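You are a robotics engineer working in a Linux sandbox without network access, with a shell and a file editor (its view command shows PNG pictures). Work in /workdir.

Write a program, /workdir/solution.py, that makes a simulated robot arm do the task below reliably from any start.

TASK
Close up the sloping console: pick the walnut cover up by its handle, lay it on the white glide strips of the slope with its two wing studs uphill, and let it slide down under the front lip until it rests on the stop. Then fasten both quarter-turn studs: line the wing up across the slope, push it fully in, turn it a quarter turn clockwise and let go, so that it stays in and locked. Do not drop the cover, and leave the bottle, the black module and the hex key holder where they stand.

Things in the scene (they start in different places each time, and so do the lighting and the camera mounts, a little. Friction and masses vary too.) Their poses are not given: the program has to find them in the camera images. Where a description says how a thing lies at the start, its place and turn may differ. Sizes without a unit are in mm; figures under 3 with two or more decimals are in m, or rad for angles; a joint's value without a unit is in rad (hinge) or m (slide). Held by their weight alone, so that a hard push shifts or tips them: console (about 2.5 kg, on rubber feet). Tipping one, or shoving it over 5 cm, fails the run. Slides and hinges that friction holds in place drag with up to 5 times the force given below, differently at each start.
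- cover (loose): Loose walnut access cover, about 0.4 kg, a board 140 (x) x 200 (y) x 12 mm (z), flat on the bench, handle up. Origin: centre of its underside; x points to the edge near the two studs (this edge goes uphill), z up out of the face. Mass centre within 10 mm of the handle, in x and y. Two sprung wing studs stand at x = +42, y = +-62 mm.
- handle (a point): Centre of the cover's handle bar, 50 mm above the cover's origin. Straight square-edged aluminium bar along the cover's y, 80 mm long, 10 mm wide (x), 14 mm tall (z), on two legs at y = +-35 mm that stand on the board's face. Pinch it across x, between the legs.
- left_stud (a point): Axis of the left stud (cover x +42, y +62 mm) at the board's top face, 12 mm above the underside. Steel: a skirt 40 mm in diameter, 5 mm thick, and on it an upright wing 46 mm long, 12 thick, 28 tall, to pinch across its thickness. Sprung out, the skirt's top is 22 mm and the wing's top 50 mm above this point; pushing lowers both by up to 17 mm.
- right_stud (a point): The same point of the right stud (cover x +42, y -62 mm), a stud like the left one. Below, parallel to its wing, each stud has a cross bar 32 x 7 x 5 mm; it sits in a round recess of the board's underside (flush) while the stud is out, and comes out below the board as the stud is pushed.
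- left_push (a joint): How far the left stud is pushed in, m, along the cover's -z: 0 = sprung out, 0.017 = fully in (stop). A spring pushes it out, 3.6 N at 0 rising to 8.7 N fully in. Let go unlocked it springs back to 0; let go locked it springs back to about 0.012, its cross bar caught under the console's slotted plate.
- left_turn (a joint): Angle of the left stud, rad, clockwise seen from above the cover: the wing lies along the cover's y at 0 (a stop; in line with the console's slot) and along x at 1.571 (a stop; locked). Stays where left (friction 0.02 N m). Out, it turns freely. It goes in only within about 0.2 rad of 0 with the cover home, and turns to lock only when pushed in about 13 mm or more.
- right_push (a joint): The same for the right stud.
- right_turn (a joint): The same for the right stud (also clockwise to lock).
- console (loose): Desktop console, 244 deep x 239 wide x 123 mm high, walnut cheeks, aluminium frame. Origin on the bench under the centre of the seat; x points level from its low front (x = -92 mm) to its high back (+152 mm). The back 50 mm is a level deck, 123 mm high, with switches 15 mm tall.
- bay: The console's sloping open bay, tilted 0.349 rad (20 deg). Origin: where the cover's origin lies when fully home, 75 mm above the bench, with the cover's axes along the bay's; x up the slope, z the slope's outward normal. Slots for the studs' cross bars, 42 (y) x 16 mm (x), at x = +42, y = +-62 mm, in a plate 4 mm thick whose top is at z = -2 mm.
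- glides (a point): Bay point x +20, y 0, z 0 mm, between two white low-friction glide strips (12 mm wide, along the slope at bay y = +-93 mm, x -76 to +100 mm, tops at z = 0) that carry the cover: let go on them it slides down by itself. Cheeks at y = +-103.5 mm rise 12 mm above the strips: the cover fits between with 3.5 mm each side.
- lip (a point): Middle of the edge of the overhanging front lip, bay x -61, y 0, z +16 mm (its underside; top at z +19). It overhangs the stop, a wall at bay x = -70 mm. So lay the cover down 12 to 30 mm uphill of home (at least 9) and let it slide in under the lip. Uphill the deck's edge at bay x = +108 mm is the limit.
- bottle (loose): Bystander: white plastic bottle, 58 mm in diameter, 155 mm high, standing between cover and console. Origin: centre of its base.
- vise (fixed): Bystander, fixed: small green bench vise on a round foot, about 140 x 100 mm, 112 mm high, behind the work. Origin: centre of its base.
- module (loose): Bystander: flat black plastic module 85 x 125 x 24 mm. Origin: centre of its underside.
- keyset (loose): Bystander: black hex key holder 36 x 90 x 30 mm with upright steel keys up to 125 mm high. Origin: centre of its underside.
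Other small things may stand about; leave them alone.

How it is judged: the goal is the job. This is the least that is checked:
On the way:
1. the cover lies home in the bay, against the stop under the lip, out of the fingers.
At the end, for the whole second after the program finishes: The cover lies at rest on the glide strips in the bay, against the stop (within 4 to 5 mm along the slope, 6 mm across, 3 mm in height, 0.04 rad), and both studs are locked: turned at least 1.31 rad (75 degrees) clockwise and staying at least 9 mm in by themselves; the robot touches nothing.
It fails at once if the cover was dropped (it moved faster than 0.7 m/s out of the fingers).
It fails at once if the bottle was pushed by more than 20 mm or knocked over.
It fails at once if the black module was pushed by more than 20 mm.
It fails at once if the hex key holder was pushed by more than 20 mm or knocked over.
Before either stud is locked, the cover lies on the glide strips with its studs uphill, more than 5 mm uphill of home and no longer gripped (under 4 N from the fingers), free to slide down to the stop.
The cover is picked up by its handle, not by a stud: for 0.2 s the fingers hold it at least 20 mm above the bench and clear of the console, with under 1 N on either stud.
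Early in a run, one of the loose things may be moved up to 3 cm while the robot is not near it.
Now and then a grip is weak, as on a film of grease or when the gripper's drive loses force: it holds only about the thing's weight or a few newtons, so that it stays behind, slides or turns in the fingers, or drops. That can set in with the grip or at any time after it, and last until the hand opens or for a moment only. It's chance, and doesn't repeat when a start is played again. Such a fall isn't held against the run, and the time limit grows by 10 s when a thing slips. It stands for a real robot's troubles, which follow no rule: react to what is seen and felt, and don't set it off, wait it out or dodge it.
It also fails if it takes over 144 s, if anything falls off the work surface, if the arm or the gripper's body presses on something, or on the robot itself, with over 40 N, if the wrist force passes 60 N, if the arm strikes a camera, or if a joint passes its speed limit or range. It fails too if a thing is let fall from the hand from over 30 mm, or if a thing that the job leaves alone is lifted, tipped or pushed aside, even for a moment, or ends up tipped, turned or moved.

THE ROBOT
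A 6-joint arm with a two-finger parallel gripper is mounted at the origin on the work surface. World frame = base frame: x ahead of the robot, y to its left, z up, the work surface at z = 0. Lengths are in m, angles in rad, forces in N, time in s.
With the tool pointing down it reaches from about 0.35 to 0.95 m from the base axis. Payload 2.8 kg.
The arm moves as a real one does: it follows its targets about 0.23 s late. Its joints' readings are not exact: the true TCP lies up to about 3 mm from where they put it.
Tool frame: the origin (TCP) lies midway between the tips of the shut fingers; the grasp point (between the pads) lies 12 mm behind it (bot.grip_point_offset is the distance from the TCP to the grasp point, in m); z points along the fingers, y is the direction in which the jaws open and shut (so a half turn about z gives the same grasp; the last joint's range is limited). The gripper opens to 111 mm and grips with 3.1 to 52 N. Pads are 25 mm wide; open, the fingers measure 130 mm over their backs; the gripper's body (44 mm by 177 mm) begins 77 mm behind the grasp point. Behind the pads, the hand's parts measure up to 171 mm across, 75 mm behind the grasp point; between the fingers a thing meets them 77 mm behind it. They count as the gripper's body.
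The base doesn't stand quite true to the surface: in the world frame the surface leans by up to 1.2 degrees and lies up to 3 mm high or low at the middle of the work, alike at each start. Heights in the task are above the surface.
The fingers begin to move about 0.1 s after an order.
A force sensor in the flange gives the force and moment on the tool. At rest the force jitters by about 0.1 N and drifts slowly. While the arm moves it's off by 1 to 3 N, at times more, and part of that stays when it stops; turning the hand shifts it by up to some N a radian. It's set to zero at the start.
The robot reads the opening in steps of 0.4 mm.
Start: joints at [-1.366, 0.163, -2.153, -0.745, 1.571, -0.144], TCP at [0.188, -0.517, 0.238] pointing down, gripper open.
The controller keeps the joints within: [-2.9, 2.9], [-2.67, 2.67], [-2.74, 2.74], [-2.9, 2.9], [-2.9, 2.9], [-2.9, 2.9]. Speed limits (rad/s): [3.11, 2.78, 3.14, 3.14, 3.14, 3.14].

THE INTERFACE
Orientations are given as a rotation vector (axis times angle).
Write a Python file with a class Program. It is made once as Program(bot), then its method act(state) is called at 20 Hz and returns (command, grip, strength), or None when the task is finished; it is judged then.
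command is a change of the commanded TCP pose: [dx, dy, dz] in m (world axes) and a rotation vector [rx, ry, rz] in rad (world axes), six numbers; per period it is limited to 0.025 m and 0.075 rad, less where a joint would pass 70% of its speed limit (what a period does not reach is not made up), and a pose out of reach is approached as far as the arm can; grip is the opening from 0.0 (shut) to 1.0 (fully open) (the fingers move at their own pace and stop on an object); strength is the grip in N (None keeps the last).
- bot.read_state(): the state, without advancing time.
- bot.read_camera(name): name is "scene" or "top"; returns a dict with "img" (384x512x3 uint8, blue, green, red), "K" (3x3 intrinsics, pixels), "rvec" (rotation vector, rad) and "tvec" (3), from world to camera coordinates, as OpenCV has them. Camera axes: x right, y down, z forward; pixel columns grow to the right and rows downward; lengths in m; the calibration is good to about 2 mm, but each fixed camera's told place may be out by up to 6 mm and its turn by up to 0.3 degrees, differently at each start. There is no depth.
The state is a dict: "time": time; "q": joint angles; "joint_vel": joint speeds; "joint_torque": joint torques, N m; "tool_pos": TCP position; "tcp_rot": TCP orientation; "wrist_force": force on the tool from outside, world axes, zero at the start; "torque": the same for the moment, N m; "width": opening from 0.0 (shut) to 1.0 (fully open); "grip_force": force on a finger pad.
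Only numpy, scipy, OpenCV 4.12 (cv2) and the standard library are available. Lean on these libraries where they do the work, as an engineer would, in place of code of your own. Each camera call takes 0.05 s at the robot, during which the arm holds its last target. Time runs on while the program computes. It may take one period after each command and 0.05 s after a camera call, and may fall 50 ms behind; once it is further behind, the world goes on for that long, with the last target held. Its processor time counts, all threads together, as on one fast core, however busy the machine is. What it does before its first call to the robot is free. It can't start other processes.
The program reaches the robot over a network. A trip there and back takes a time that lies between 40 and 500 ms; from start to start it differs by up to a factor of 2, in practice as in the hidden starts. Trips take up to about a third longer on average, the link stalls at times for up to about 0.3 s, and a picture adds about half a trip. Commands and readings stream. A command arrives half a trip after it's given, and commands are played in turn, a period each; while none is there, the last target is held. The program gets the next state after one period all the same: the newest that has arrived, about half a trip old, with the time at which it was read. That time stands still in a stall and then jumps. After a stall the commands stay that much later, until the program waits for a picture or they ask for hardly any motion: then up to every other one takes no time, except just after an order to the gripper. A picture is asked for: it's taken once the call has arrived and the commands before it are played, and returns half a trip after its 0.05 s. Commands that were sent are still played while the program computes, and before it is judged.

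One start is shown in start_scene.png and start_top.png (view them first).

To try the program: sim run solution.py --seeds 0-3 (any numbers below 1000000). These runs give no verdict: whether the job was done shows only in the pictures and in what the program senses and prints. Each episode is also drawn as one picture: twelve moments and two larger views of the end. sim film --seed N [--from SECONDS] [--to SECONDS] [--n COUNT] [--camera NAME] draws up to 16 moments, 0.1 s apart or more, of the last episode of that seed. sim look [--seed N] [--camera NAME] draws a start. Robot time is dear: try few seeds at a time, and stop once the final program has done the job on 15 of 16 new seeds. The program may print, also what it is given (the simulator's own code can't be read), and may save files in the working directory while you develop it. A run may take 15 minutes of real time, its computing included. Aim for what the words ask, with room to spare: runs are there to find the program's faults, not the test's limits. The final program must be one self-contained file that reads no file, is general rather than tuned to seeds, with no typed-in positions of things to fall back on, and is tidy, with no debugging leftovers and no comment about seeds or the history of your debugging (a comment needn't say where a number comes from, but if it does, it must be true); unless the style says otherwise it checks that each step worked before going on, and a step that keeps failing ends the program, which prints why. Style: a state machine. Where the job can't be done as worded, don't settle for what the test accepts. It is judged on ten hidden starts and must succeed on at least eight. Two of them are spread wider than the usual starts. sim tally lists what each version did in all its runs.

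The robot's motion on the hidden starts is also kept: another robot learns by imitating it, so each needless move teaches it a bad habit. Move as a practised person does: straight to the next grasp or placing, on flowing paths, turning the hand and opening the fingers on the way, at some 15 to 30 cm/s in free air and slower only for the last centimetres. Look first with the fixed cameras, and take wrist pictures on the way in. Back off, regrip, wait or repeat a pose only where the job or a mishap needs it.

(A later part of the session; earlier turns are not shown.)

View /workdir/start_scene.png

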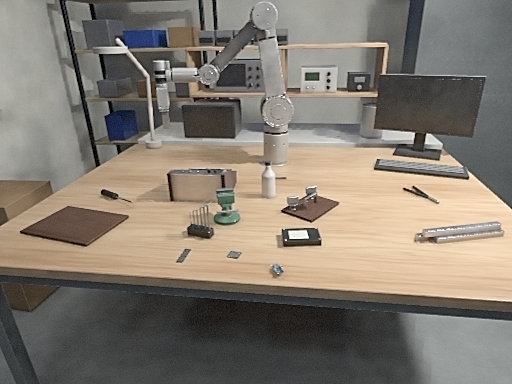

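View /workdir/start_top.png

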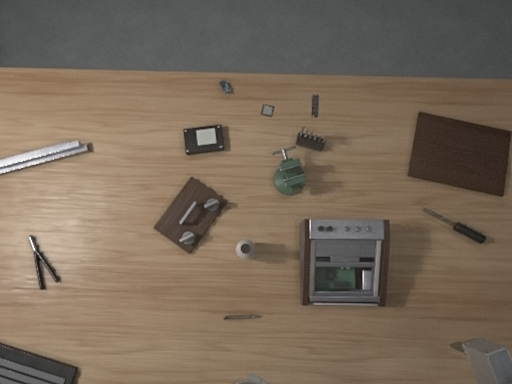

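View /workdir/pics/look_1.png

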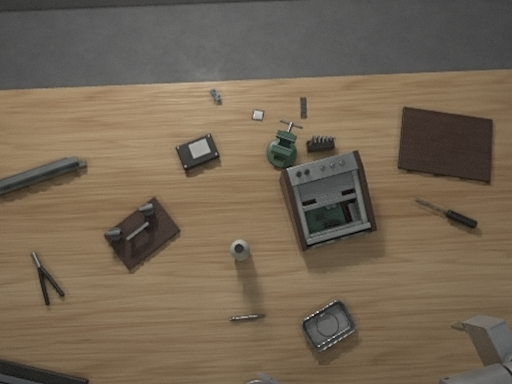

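```bash
cd /workdir; cat > dev/probe.py <<'E'
import numpy as np, pickle
from scipy.spatial.transform import Rotation as Rot
def down(yaw,tilt=0): return Rot.from_euler('z',yaw)*Rot.from_euler('y',-tilt)*Rot.from_euler('z',np.pi/2)*Rot.from_euler('x',np.pi)
class Program:
    def __init__(s,bot):
        s.bot=bot; s.g=None; s.log=[]; s.pics=[]; s.grip=0.
    def go(s,p,R=None,v=.25):
        R=R or s.R; p=np.array(p,float); d=p-s.p; r=(R*s.R.inv()).as_rotvec()
        n=int(max(np.linalg.norm(d)/v,np.linalg.norm(r)/.8)*1.5*20)+2
        u=np.linspace(0,1,n+1); u=np.diff(3*u*u-2*u**3)
        for k in u: yield np.r_[d*k,r*k]
    def wait(s,n):
        for i in range(n): yield np.zeros(6)
    def pic(s):
        yield from s.wait(12)
        s.pics.append(dict(top=s.bot.read_camera('top'),scene=s.bot.read_camera('scene'),st=s.bot.read_state()))
    def run(s):
        for x,y in [(.38,-.47),(.62,-.46),(.65,.1),(.76,.42),(.34,.25)]:
            yield from s.go([*s.p[:2],.24])
            yield from s.go([x,y,.24],down(np.arctan2(y,x)))
            yield from s.go([x,y,.015]); yield from s.wait(16)
            f0=s.st['wrist_force'].copy()
            while s.st['wrist_force'][2]-f0[2]<2 and s.p[2]>-.02: yield np.r_[0,0,-.00015,0,0,0]
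            yield from s.wait(16)
            print(s.p,s.st['tool_pos'],s.st['wrist_force']-f0,s.st['q'])
        s.grip=.4
        yield from s.go([*s.p[:2],.24])
        yield from s.go([.522,.358,.2],down(.63))
        yield from s.go([.522,.358,.09]); yield from s.pic()
        yield from s.go([.522,.358,.25])
        yield from s.go([.54,-.245,.25],down(.23,.349))
        yield from s.go([.55,-.243,.16]); yield from s.pic()
        pickle.dump((s.log,s.pics),open('/workdir/data/probe.pkl','wb'))
    def act(s,st):
        s.st=st
        if s.g is None: s.p=st['tool_pos'].copy(); s.R=Rot.from_rotvec(st['tcp_rot']); s.g=s.run()
        c=next(s.g,None)
        if c is None: return None
        s.p=s.p+c[:3]; s.R=Rot.from_rotvec(c[3:])*s.R
        s.log.append((st,s.p.copy(),s.R.as_rotvec()))
        return c,s.grip,20
E
time sim run dev/probe.py --seeds 1; ls pics
```

```text
seed 1: stopped at 11.82 s: the force at the wrist passed 60 N (11.82 s)
  peaks (forces smoothed over 0.04 s; joint_speed as a share of its limit): {'wrist_N': 60.65, 'joint_speed': 0.21}
seed 1 drawn, picture: /workdir/pics/film_37_1.png
1 run
film_37_1.png
look_1.png
look_2.png

real	0m11.489s
user	0m0.030s
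sys	0m0.007s
```

View /workdir/pics/film_37_1.png

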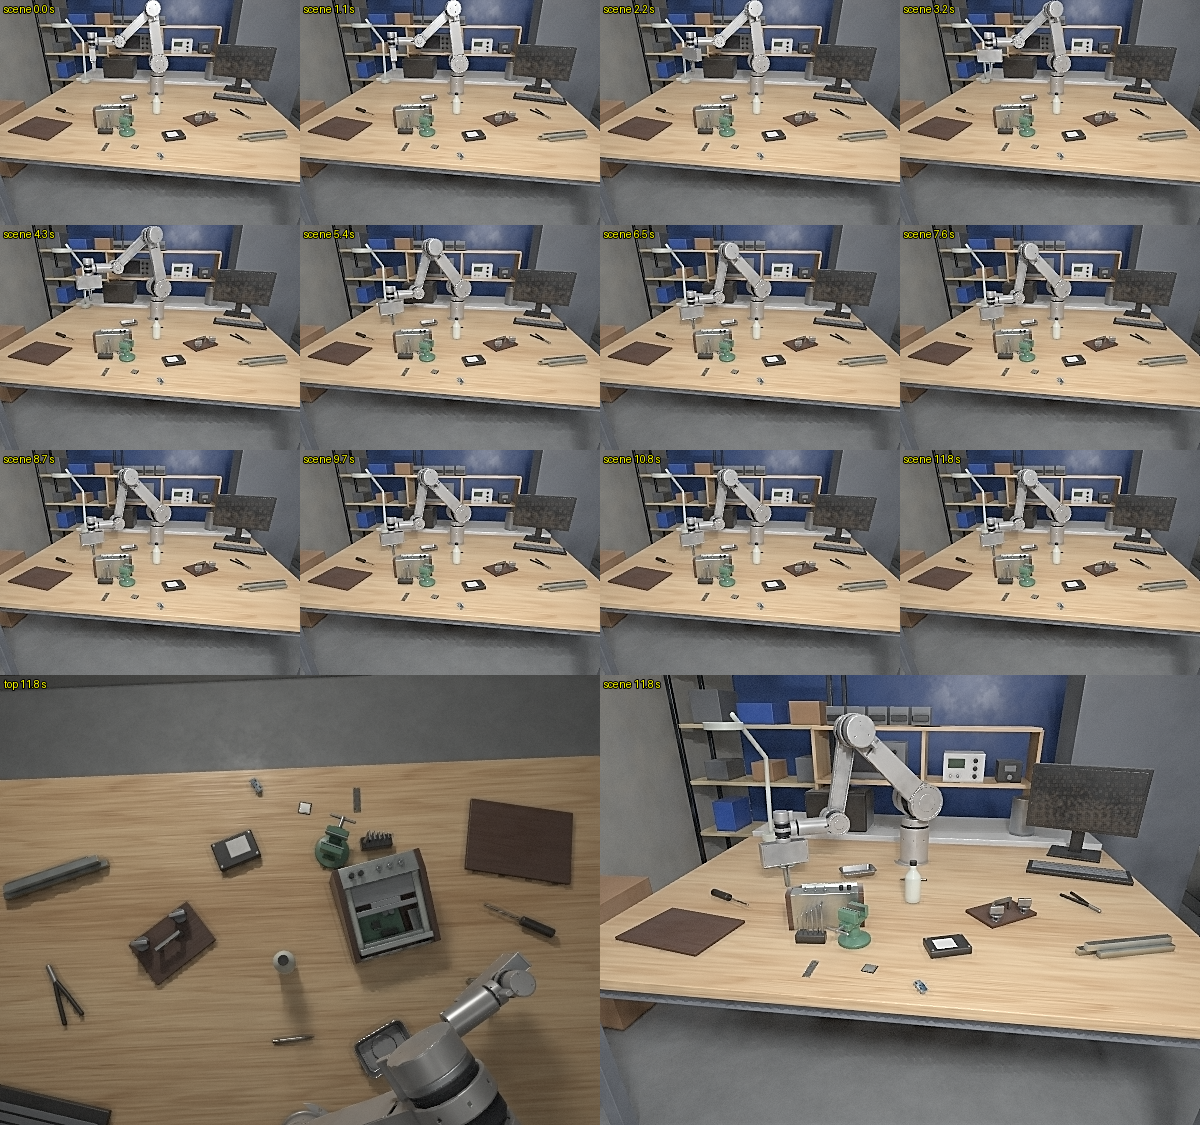

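```bash
cd /workdir; python3 - <<'E'
s=open('dev/probe.py').read()
s=s.replace("yield from s.go([x,y,.015]);","yield from s.go([x,y,.007 if y<-.465 else .012]);").replace("-.00015","-.00004").replace("f0[2]<2 ","f0[2]<1.5 ")
s=s.replace("            yield from s.wait(16)\n            print(s.p,","            pickle.dump((s.log,s.pics),open('/workdir/data/probe.pkl','wb'))\n            print(s.p,")
s=s.replace("(.62,-.46),","(.62,-.47),").replace("(.65,.1),","")
open('dev/probe.py','w').write(s)
E
time sim run dev/probe.py --seeds 1
```

```text
seed 1: ran (68.33 s)
  peaks (forces smoothed over 0.04 s; joint_speed as a share of its limit): {'wrist_N': 19.14, 'joint_speed': 0.4}
  printed:
    [ 3.8e-01 -4.7e-01  2.4e-04] [ 0.37991963 -0.47059663  0.00154786] [-0.14517033  0.60039972  2.21600988] [-1.023504    0.83550874 -2.10007063 -1.36492172  1.57251987 -1.70244755]
    [ 0.62    -0.47    -0.00232] [ 0.62037464 -0.47006544 -0.0009884 ] [-0.83198485  1.90543364  1.71399414] [-0.75057922  1.01357614 -1.51441341 -0.95734924  1.57182376 -1.6736286 ]
    [0.76    0.42    0.00704] [0.76032923 0.41925438 0.00835125] [-2.43716377 -2.70407216  1.68839601] [ 0.4121624   1.14705971 -1.13307253 -0.7095753   1.57262122 -1.66356429]
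    [0.34    0.25    0.01184] [0.3393059  0.24924653 0.01432248] [ 0.58479908 -0.47016343  1.50548793] [ 0.44343821  0.82943211 -2.63878241 -1.89656495  1.57261388 -1.76101585]
seed 1 drawn, picture: /workdir/pics/film_38_1.png
1 run

real	0m52.679s
user	0m0.034s
sys	0m0.006s
```

```bash
cd /workdir; cat > dev/t2.py <<'E'
import pickle,numpy as np,cv2
from scipy.spatial.transform import Rotation as Rot
np.set_printoptions(suppress=True,linewidth=200,precision=2)
log,pics=pickle.load(open('data/probe.pkl','rb'))
for i,(st,p,r) in enumerate(log):
    if p[2]<.02 and i%4==0: print(i,round(st['time'],2),p*1e3,(st['tool_pos']-p)*1e3,st['wrist_force'],np.degrees((Rot.from_rotvec(st['tcp_rot'])*Rot.from_rotvec(r).inv()).as_rotvec()))
cv2.imwrite('dev/z.png',np.vstack([np.hstack([cv2.resize(p[c]['img'],None,fx=2,fy=2,interpolation=cv2.INTER_CUBIC) for c in('top','scene')]) for p in pics]))
E
python3 dev/t2.py
```

View /workdir/dev/z.png

```text
100 4.78 [ 380.   -470.     13.96] [  1.55  -2.85 177.65] [ 0.38 10.28  1.08] [-0.13 -0.2  -0.  ]
104 4.97 [ 380. -470.    7.] [  1.76  -3.2  143.09] [-0.52  8.56  0.92] [-0.09 -0.17  0.  ]
108 5.12 [ 380. -470.    7.] [  1.77  -3.2  105.55] [0.85 9.9  1.06] [-0.03 -0.14  0.  ]
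112 5.32 [ 380. -470.    7.] [ 1.51 -2.8  61.86] [-0.95 10.61  1.04] [ 0.07 -0.07  0.  ]
116 5.58 [ 380. -470.    7.] [-0.6   0.68 15.47] [ 1.02 10.58  0.08] [0.46 0.16 0.  ]
120 5.78 [ 380.   -470.      6.96] [-1.63  2.37  1.1 ] [-0.46 11.18  0.  ] [0.49 0.18 0.  ]
124 5.92 [ 380.  -470.     6.8] [-0.16 -0.06  2.12] [-0.94 11.58 -0.27] [ 0.09 -0.06  0.  ]
128 6.08 [ 380.   -470.      6.64] [ 0.2  -0.62  2.25] [-0.57 10.79  0.61] [-0.   -0.12  0.  ]
132 6.23 [ 380.   -470.      6.48] [ 0.1  -0.46  1.57] [-0.95 11.33 -0.09] [ 0.04 -0.09  0.  ]
136 6.57 [ 380.   -470.      6.32] [ 0.09 -0.46  1.27] [-0.85 11.34 -0.06] [ 0.05 -0.09  0.  ]
140 6.78 [ 380.   -470.      6.16] [ 0.09 -0.44  1.21] [-0.74 11.16  0.24] [ 0.05 -0.09  0.  ]
144 6.94 [ 380. -470.    6.] [ 0.09 -0.45  1.24] [-0.4  11.51  0.12] [ 0.05 -0.09  0.  ]
148 7.17 [ 380.   -470.      5.84] [ 0.08 -0.45  1.22] [-0.42 11.18  0.14] [ 0.05 -0.09  0.  ]
152 7.38 [ 380.   -470.      5.68] [ 0.08 -0.45  1.24] [-0.63 11.03  0.32] [ 0.05 -0.09  0.  ]
156 7.58 [ 380.   -470.      5.52] [ 0.08 -0.44  1.24] [-0.69 10.9   0.44] [ 0.05 -0.09  0.  ]
160 7.78 [ 380.   -470.      5.36] [ 0.08 -0.45  1.22] [-0.51 10.64  0.49] [ 0.05 -0.08  0.  ]
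164 7.96 [ 380.  -470.     5.2] [ 0.08 -0.45  1.25] [-0.3  10.61  0.35] [ 0.05 -0.09  0.  ]
168 8.15 [ 380.   -470.      5.04] [ 0.08 -0.44  1.26] [-0.2  10.8   0.91] [ 0.05 -0.08  0.  ]
172 8.32 [ 380.   -470.      4.88] [ 0.08 -0.43  1.28] [-0.48 10.62  0.71] [ 0.05 -0.08  0.  ]
176 8.57 [ 380.   -470.      4.72] [ 0.09 -0.44  1.29] [-0.56 10.7   0.75] [ 0.05 -0.09  0.  ]
180 8.78 [ 380.   -470.      4.56] [ 0.61 -0.03  1.28] [-0.44 10.74  0.3 ] [ 0.05 -0.09  0.06]
184 8.97 [ 380.  -470.     4.4] [ 0.6  -0.02  1.23] [-0.84 10.82  0.49] [ 0.05 -0.09  0.06]
188 9.14 [ 380.   -470.      4.24] [ 0.6  -0.02  1.25] [-0.34 10.74  0.75] [ 0.05 -0.09  0.07]
192 9.38 [ 380.   -470.      4.08] [ 0.61 -0.02  1.23] [-0.63 10.23  0.77] [ 0.05 -0.09  0.07]
196 9.53 [ 380.   -470.      3.92] [ 0.61 -0.02  1.27] [-0.61 10.65  0.6 ] [ 0.05 -0.09  0.07]
200 9.73 [ 380.   -470.      3.76] [ 0.61 -0.02  1.27] [-0.33 10.87  1.01] [ 0.05 -0.09  0.07]
204 9.94 [ 380.  -470.     3.6] [ 0.6  -0.01  1.25] [-0.77 10.82  0.69] [ 0.05 -0.08  0.07]
208 10.17 [ 380.   -470.      3.44] [ 0.6  -0.01  1.23] [-0.51 10.66  1.13] [ 0.05 -0.09  0.06]
212 10.38 [ 380.   -470.      3.28] [ 0.61 -0.01  1.23] [-0.28 10.65  0.67] [ 0.05 -0.09  0.07]
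216 10.55 [ 380.   -470.      3.12] [ 0.61 -0.01  1.25] [-0.05 10.71  0.76] [ 0.05 -0.09  0.07]
220 10.77 [ 380.   -470.      2.96] [ 0.6  -0.02  1.22] [-0.02 10.45  0.53] [ 0.05 -0.08  0.07]
224 10.93 [ 380.  -470.     2.8] [ 0.6  -0.02  1.28] [-0.03 10.43  0.62] [ 0.05 -0.08  0.06]
228 11.14 [ 380.   -470.      2.64] [ 0.61 -0.02  1.32] [ 0.32 10.75  0.41] [ 0.05 -0.09  0.07]
232 11.35 [ 380.   -470.      2.48] [ 0.61 -0.02  1.27] [ 0.38 10.56  0.23] [ 0.05 -0.09  0.07]
236 11.53 [ 380.   -470.      2.32] [-0.05 -0.51  1.27] [0.58 9.94 0.42] [ 0.03 -0.05  0.  ]
240 11.77 [ 380.   -470.      2.16] [-0.22 -0.66  1.24] [ 0.52 10.51  0.13] [ 0.03 -0.05 -0.02]
244 11.95 [ 380. -470.    2.] [-0.23 -0.66  1.26] [ 0.25 10.15  0.13] [ 0.03 -0.05 -0.02]
248 12.18 [ 380.   -470.      1.84] [-0.24 -0.67  1.22] [ 0.19 10.13  0.03] [ 0.03 -0.05 -0.02]
252 12.37 [ 380.   -470.      1.68] [-0.23 -0.66  1.23] [ 0.21 10.24  0.14] [ 0.03 -0.05 -0.02]
256 12.53 [ 380.   -470.      1.52] [-0.23 -0.68  1.31] [ 0.13 10.19  0.45] [ 0.03 -0.05 -0.02]
260 12.77 [ 380.   -470.      1.36] [-0.23 -0.67  1.24] [-0.27 10.37  0.94] [ 0.03 -0.05 -0.02]
264 12.89 [ 380.  -470.     1.2] [-0.23 -0.66  1.29] [ 0.13 10.47  0.54] [ 0.03 -0.05 -0.02]
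268 13.15 [ 380.   -470.      1.04] [-0.23 -0.67  1.27] [-0.18 10.37  0.75] [ 0.03 -0.05 -0.02]
272 13.34 [ 380.   -470.      0.88] [-0.23 -0.67  1.26] [ 0.1  10.77  0.87] [ 0.03 -0.05 -0.02]
276 13.53 [ 380.   -470.      0.72] [-0.24 -0.67  1.24] [ 0.11 10.65  1.12] [ 0.03 -0.05 -0.05]
280 13.77 [ 380.   -470.      0.56] [-0.23 -0.66  1.22] [ 0.29 10.81  0.6 ] [ 0.03 -0.05 -0.05]
284 13.94 [ 380.  -470.     0.4] [-0.22 -0.67  1.31] [ 0.21 10.76  0.33] [ 0.03 -0.05 -0.05]
288 14.18 [ 380.   -470.      0.24] [-0.09 -0.6   1.33] [-0.26 11.22  1.46] [ 0.05 -0.09 -0.06]
292 14.36 [ 380.   -470.     11.89] [ -0.06  -0.6  -10.39] [-2.52 14.07  5.99] [ 0.04 -0.09 -0.05]
376 18.56 [ 620.   -470.      7.81] [  1.57  -2.1  166.8 ] [-2.29 10.78  0.71] [-0.04 -0.19 -0.05]
380 18.75 [ 620. -470.    7.] [  1.73  -2.25 123.88] [-1.64 11.23  2.33] [-0.01 -0.16 -0.05]
384 18.96 [ 620. -470.    7.] [ 1.58 -2.09 75.23] [-1.22 11.48  0.08] [ 0.05 -0.1  -0.05]
388 19.18 [ 620. -470.    7.] [ 0.51 -1.11 31.65] [-2.57 10.02  0.17] [ 0.18  0.05 -0.05]
392 19.32 [ 620. -470.    7.] [-0.85  0.18 11.49] [-0.91 10.86 -0.07] [ 0.28  0.15 -0.05]
396 19.52 [ 620.   -470.      6.88] [-1.41  0.7   1.29] [-1.53 10.41 -0.16] [ 0.25  0.12 -0.01]
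400 19.77 [ 620.   -470.      6.72] [-0.2  -0.44  1.83] [-1.63 10.56 -0.34] [ 0.06 -0.08 -0.01]
404 19.97 [ 620.   -470.      6.56] [-0.14 -0.49  1.25] [-1.58 11.16 -0.03] [ 0.08 -0.07 -0.01]
408 20.18 [ 620.  -470.     6.4] [ 0.09 -0.39  1.26] [-1.92 11.17  0.35] [ 0.07 -0.07  0.01]
412 20.38 [ 620.   -470.      6.24] [0.54 0.17 1.25] [-1.85 10.67 -0.33] [ 0.07 -0.07  0.06]
416 20.57 [ 620.   -470.      6.08] [0.54 0.16 1.24] [-1.7  10.69 -0.46] [ 0.07 -0.07  0.06]
420 20.76 [ 620.   -470.      5.92] [0.53 0.17 1.24] [-1.79 10.45  0.14] [ 0.07 -0.07  0.06]
424 20.93 [ 620.   -470.      5.76] [0.55 0.16 1.31] [-1.62 10.36 -0.14] [ 0.07 -0.07  0.06]
428 21.18 [ 620.  -470.     5.6] [0.55 0.17 1.29] [-1.28 10.51 -0.29] [ 0.07 -0.07  0.06]
432 21.38 [ 620.   -470.      5.44] [0.53 0.16 1.24] [-1.61 10.28 -0.1 ] [ 0.07 -0.07  0.06]
436 21.56 [ 620.   -470.      5.28] [0.53 0.17 1.24] [-1.42 10.62  0.2 ] [ 0.07 -0.07  0.06]
440 21.68 [ 620.   -470.      5.12] [0.54 0.17 1.33] [-1.4  10.69  0.45] [ 0.07 -0.07  0.06]
444 21.83 [ 620.   -470.      4.96] [0.56 0.15 1.42] [-1.42 10.83  0.6 ] [ 0.07 -0.07  0.06]
448 22.15 [ 620.  -470.     4.8] [0.54 0.16 1.23] [-1.64 10.85  0.27] [ 0.07 -0.07  0.06]
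452 22.38 [ 620.   -470.      4.64] [0.54 0.16 1.21] [-1.63 10.53  0.37] [ 0.07 -0.07  0.06]
456 22.58 [ 620.   -470.      4.48] [0.53 0.16 1.2 ] [-1.55 10.88  0.51] [ 0.07 -0.07  0.06]
460 22.75 [ 620.   -470.      4.32] [0.55 0.17 1.23] [-1.51 11.04  0.42] [ 0.07 -0.07  0.06]
464 22.97 [ 620.   -470.      4.16] [0.54 0.16 1.23] [-1.51 11.4   0.57] [ 0.07 -0.07  0.06]
468 23.15 [ 620. -470.    4.] [0.43 0.05 1.27] [-1.82 11.6   0.94] [ 0.04 -0.04  0.06]
472 23.32 [ 620.   -470.      3.84] [0.44 0.04 1.33] [-1.7  11.6   0.66] [ 0.04 -0.04  0.06]
476 23.47 [ 620.   -470.      3.68] [-0.12 -0.69  1.32] [-1.09 11.62  0.69] [ 0.04 -0.04 -0.01]
480 23.71 [ 620.   -470.      3.52] [-0.28 -0.87  1.25] [-0.84 11.9   0.34] [ 0.04 -0.04 -0.03]
484 23.91 [ 620.   -470.      3.36] [-0.27 -0.89  1.31] [-1.02 11.84  0.35] [ 0.04 -0.04 -0.03]
488 24.07 [ 620.  -470.     3.2] [-0.26 -0.88  1.35] [-1.25 11.75  0.2 ] [ 0.04 -0.04 -0.03]
492 24.27 [ 620.   -470.      3.04] [-0.27 -0.89  1.31] [-1.23 11.76  0.7 ] [ 0.04 -0.04 -0.03]
496 24.57 [ 620.   -470.      2.88] [-0.27 -0.88  1.23] [-1.46 11.8   0.27] [ 0.04 -0.04 -0.03]
500 24.77 [ 620.   -470.      2.72] [-0.27 -0.87  1.2 ] [-1.11 11.82  0.34] [ 0.04 -0.04 -0.03]
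504 24.97 [ 620.   -470.      2.56] [-0.27 -0.88  1.21] [-1.17 11.83  0.25] [ 0.04 -0.04 -0.03]
508 25.12 [ 620.  -470.     2.4] [-0.28 -0.87  1.25] [-1.23 11.88  0.27] [ 0.04 -0.04 -0.03]
512 25.33 [ 620.   -470.      2.24] [-0.26 -0.88  1.32] [-0.92 11.93  0.51] [ 0.04 -0.04 -0.03]
516 25.56 [ 620.   -470.      2.08] [-0.28 -0.87  1.25] [-1.01 11.79  0.2 ] [ 0.04 -0.04 -0.03]
520 25.74 [ 620.   -470.      1.92] [-0.27 -0.88  1.25] [-0.96 11.73  0.34] [ 0.04 -0.04 -0.03]
524 25.94 [ 620.   -470.      1.76] [-0.15 -0.75  1.28] [-1.08 12.1   0.52] [ 0.07 -0.07 -0.03]
528 26.13 [ 620.  -470.     1.6] [-0.14 -0.75  1.29] [-1.33 11.74 -0.09] [ 0.07 -0.07 -0.03]
532 26.32 [ 620.   -470.      1.44] [-0.16 -0.76  1.27] [-0.85 11.8   0.14] [ 0.07 -0.07 -0.03]
536 26.52 [ 620.   -470.      1.28] [-0.15 -0.75  1.26] [-0.93 11.77 -0.01] [ 0.07 -0.07 -0.03]
540 26.76 [ 620.   -470.      1.12] [-0.15 -0.76  1.25] [-1.18 11.5   0.1 ] [ 0.07 -0.07 -0.03]
544 26.98 [ 620.   -470.      0.96] [-0.15 -0.75  1.21] [-1.24 11.52  0.12] [ 0.07 -0.07 -0.03]
548 27.15 [ 620.  -470.     0.8] [-0.15 -0.74  1.23] [-1.2  11.09 -0.02] [ 0.07 -0.07 -0.03]
552 27.38 [ 620.   -470.      0.64] [-0.15 -0.74  1.23] [-1.27 11.32 -0.22] [ 0.07 -0.07 -0.03]
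556 27.55 [ 620.   -470.      0.48] [-0.15 -0.77  1.26] [-1.26 11.21 -0.16] [ 0.07 -0.07 -0.03]
560 27.77 [ 620.   -470.      0.32] [-0.15 -0.75  1.24] [-1.46 11.44  0.07] [ 0.07 -0.07 -0.03]
564 27.98 [ 620.   -470.      0.16] [-0.16 -0.75  1.22] [-1.18 11.46 -0.03] [ 0.07 -0.07 -0.03]
568 28.17 [ 620. -470.    0.] [ 0.32 -0.11  1.23] [-1.04 11.7  -0.12] [ 0.07 -0.07  0.03]
572 28.31 [ 620.   -470.     -0.16] [0.47 0.09 1.27] [-0.93 11.49 -0.19] [ 0.07 -0.07  0.01]
576 28.43 [ 620.   -470.     -0.32] [0.48 0.07 1.34] [-1.07 10.99 -0.46] [ 0.07 -0.07  0.01]
580 28.69 [ 620.   -470.     -0.48] [0.48 0.08 1.3 ] [-0.97 11.01 -0.3 ] [ 0.07 -0.07  0.01]
584 28.83 [ 620.   -470.     -0.64] [0.48 0.08 1.34] [-0.82 11.22 -0.47] [ 0.07 -0.07  0.01]
588 29.15 [ 620.  -470.    -0.8] [0.48 0.09 1.24] [-0.47 11.69 -0.62] [ 0.07 -0.07  0.01]
592 29.35 [ 620.   -470.     -0.96] [0.48 0.08 1.26] [-0.93 11.31 -0.61] [ 0.07 -0.07  0.01]
596 29.56 [ 620.   -470.     -1.12] [0.48 0.08 1.25] [-0.42 11.73 -0.17] [ 0.07 -0.07  0.01]
600 29.77 [ 620.   -470.     -1.28] [0.48 0.08 1.21] [-1.39 11.54 -0.19] [ 0.07 -0.07  0.01]
604 29.97 [ 620.   -470.     -1.44] [0.48 0.07 1.21] [-0.9  11.52 -0.01] [ 0.07 -0.07  0.01]
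608 30.18 [ 620.  -470.    -1.6] [0.48 0.08 1.2 ] [-1.44 11.49 -0.44] [ 0.07 -0.07  0.01]
612 30.32 [ 620.   -470.     -1.76] [0.48 0.08 1.25] [-1.23 11.77 -0.36] [ 0.07 -0.07  0.05]
616 30.48 [ 620.   -470.     -1.92] [0.47 0.08 1.27] [-0.9  12.06 -0.32] [ 0.07 -0.07  0.05]
620 30.73 [ 620.   -470.     -2.08] [ 0.36 -0.05  1.25] [-1.11 12.18 -0.25] [ 0.04 -0.04  0.05]
624 30.93 [ 620.   -470.     -2.24] [ 0.36 -0.05  1.26] [-0.78 12.07  0.14] [ 0.04 -0.04  0.05]
628 31.07 [ 620.   -470.      0.58] [ 0.38 -0.06 -1.57] [-2.38 13.46  2.05] [ 0.04 -0.05  0.05]
796 39.48 [760. 420.  12.] [  0.39  -0.37 169.32] [-8.44 11.32 -0.53] [ 0.04  0.16 -0.01]
800 39.77 [760. 420.  12.] [  1.38   0.06 120.  ] [-8.64 11.09  2.63] [ 0.15 -0.09 -0.01]
804 39.98 [760. 420.  12.] [ 0.91 -0.13 74.28] [-7.9   7.84 -0.25] [ 0.09  0.05 -0.01]
808 40.17 [760. 420.  12.] [ 0.34 -0.38 36.12] [-9.36 10.78  0.1 ] [ 0.06  0.13 -0.01]
812 40.23 [760. 420.  12.] [-0.29 -0.65 24.91] [-7.93 12.2   1.25] [ 0.03  0.2  -0.01]
816 40.58 [760.   420.    11.84] [-1.9  -1.36  0.23] [-7.37  9.5  -0.5 ] [-0.02  0.3  -0.01]
820 40.75 [760.   420.    11.68] [-0.05 -0.56  2.04] [-8.3   9.85 -0.08] [ 0.1   0.02 -0.01]
824 40.97 [760.   420.    11.52] [ 0.02 -0.53  1.33] [-7.68  9.97  0.27] [ 0.1   0.04 -0.01]
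828 41.13 [760.   420.    11.36] [ 0.07 -0.5   1.28] [-7.65  9.93  0.23] [ 0.1   0.04 -0.01]
832 41.36 [760.  420.   11.2] [ 0.12 -0.48  1.28] [-7.77  9.94  0.56] [ 0.1   0.04 -0.01]
836 41.54 [760.   420.    11.04] [ 0.11 -0.48  1.23] [-8.32 10.06  0.78] [ 0.1   0.04 -0.01]
840 41.71 [760.   420.    10.88] [ 0.12 -0.47  1.28] [-8.19 10.11  0.5 ] [ 0.1   0.04 -0.01]
844 41.94 [760.   420.    10.72] [ 0.13 -0.49  1.25] [-8.26 10.24  0.46] [ 0.1   0.04 -0.01]
848 42.17 [760.   420.    10.56] [ 0.13 -0.48  1.23] [-8.29  9.99  0.7 ] [ 0.1   0.04 -0.01]
852 42.37 [760.  420.   10.4] [-0.37  0.42  1.26] [-8.31  9.99  0.54] [0.1  0.04 0.06]
856 42.55 [760.   420.    10.24] [-0.37  0.42  1.24] [-7.95 10.15  0.21] [0.1  0.04 0.06]
860 42.77 [760.   420.    10.08] [-0.37  0.42  1.23] [-8.56  9.85 -0.23] [0.1  0.04 0.06]
864 42.98 [760.   420.     9.92] [-0.37  0.42  1.21] [-8.37  9.98  0.13] [0.1  0.04 0.06]
868 43.11 [760.   420.     9.76] [-0.38  0.41  1.28] [-8.86  9.97 -0.12] [0.1  0.04 0.06]
872 43.35 [760.  420.    9.6] [-0.29  0.26  1.31] [-8.78  9.88 -0.04] [0.06 0.02 0.06]
876 43.57 [760.   420.     9.44] [-0.3   0.26  1.27] [-8.42  9.82 -0.3 ] [0.06 0.02 0.06]
880 43.75 [760.   420.     9.28] [-0.3   0.26  1.27] [-8.16  9.66 -0.49] [0.06 0.02 0.06]
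884 43.93 [760.   420.     9.12] [-0.3   0.27  1.27] [-8.21  9.51 -0.23] [0.06 0.02 0.06]
888 44.05 [760.   420.     8.96] [-0.3   0.26  1.32] [-8.38  9.68  0.18] [0.06 0.02 0.06]
892 44.38 [760.  420.    8.8] [-0.31  0.25  1.19] [-8.33  9.9  -0.06] [0.06 0.02 0.06]
896 44.54 [760.   420.     8.64] [-0.31  0.26  1.23] [-8.24  9.7  -0.03] [0.06 0.02 0.06]
900 44.77 [760.   420.     8.48] [-0.3   0.26  1.21] [-8.14  9.45 -0.8 ] [0.06 0.02 0.06]
904 44.98 [760.   420.     8.32] [-0.21  0.07  1.22] [-8.09  9.02 -1.  ] [0.06 0.02 0.04]
908 45.13 [760.   420.     8.16] [ 0.34 -0.89  1.32] [-8.32  9.54 -0.25] [ 0.06  0.02 -0.03]
912 45.37 [760. 420.   8.] [ 0.34 -0.91  1.22] [-7.99  9.77  0.12] [ 0.06  0.02 -0.03]
916 45.58 [760.   420.     7.84] [ 0.35 -0.92  1.2 ] [-8.1   9.3  -0.08] [ 0.06  0.02 -0.02]
920 45.77 [760.   420.     7.68] [ 0.35 -0.92  1.23] [-8.29  9.33 -0.17] [0.06 0.02 0.  ]
924 45.91 [760.   420.     7.52] [ 0.35 -0.92  1.27] [-8.17  9.32 -0.12] [0.06 0.02 0.  ]
928 46.15 [760.   420.     7.36] [ 0.35 -0.91  1.23] [-8.41  9.66 -0.26] [0.06 0.02 0.01]
932 46.32 [760.  420.    7.2] [ 0.28 -0.76  1.25] [-8.66  9.49 -0.12] [0.1  0.04 0.  ]
936 46.58 [760.   420.     7.04] [ 0.31 -0.74  1.31] [-9.66  8.49  1.44] [0.1  0.03 0.01]
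940 46.76 [760.   420.    19.11] [  0.35  -0.71 -10.8 ] [-10.71   8.22   2.77] [0.1  0.02 0.01]
1048 52.17 [340.  250.   15.1] [  1.55   0.31 168.28] [-9.65  9.    1.47] [ 0.25 -0.29 -0.02]
1052 52.27 [340. 250.  12.] [  2.04   0.54 150.12] [-9.35  9.19 -0.83] [ 0.25 -0.28 -0.02]
1056 52.58 [340. 250.  12.] [ 2.08  0.56 80.99] [-10.32   8.08   0.15] [ 0.13 -0.03 -0.02]
1060 52.69 [340. 250.  12.] [ 1.43  0.25 55.81] [-9.81  9.6   0.91] [ 0.05  0.13 -0.02]
1064 52.98 [340. 250.  12.] [-5.34 -2.96  9.61] [-7.74 10.11  0.1 ] [-0.31  0.89 -0.02]
1068 53.13 [340.   250.    11.92] [-4.6  -2.61  2.09] [-8.99 10.    0.47] [-0.23  0.72 -0.02]
1072 53.36 [340.   250.    14.95] [-0.23 -0.54 -0.63] [-9.13  8.79  0.55] [ 0.1   0.02 -0.02]
```

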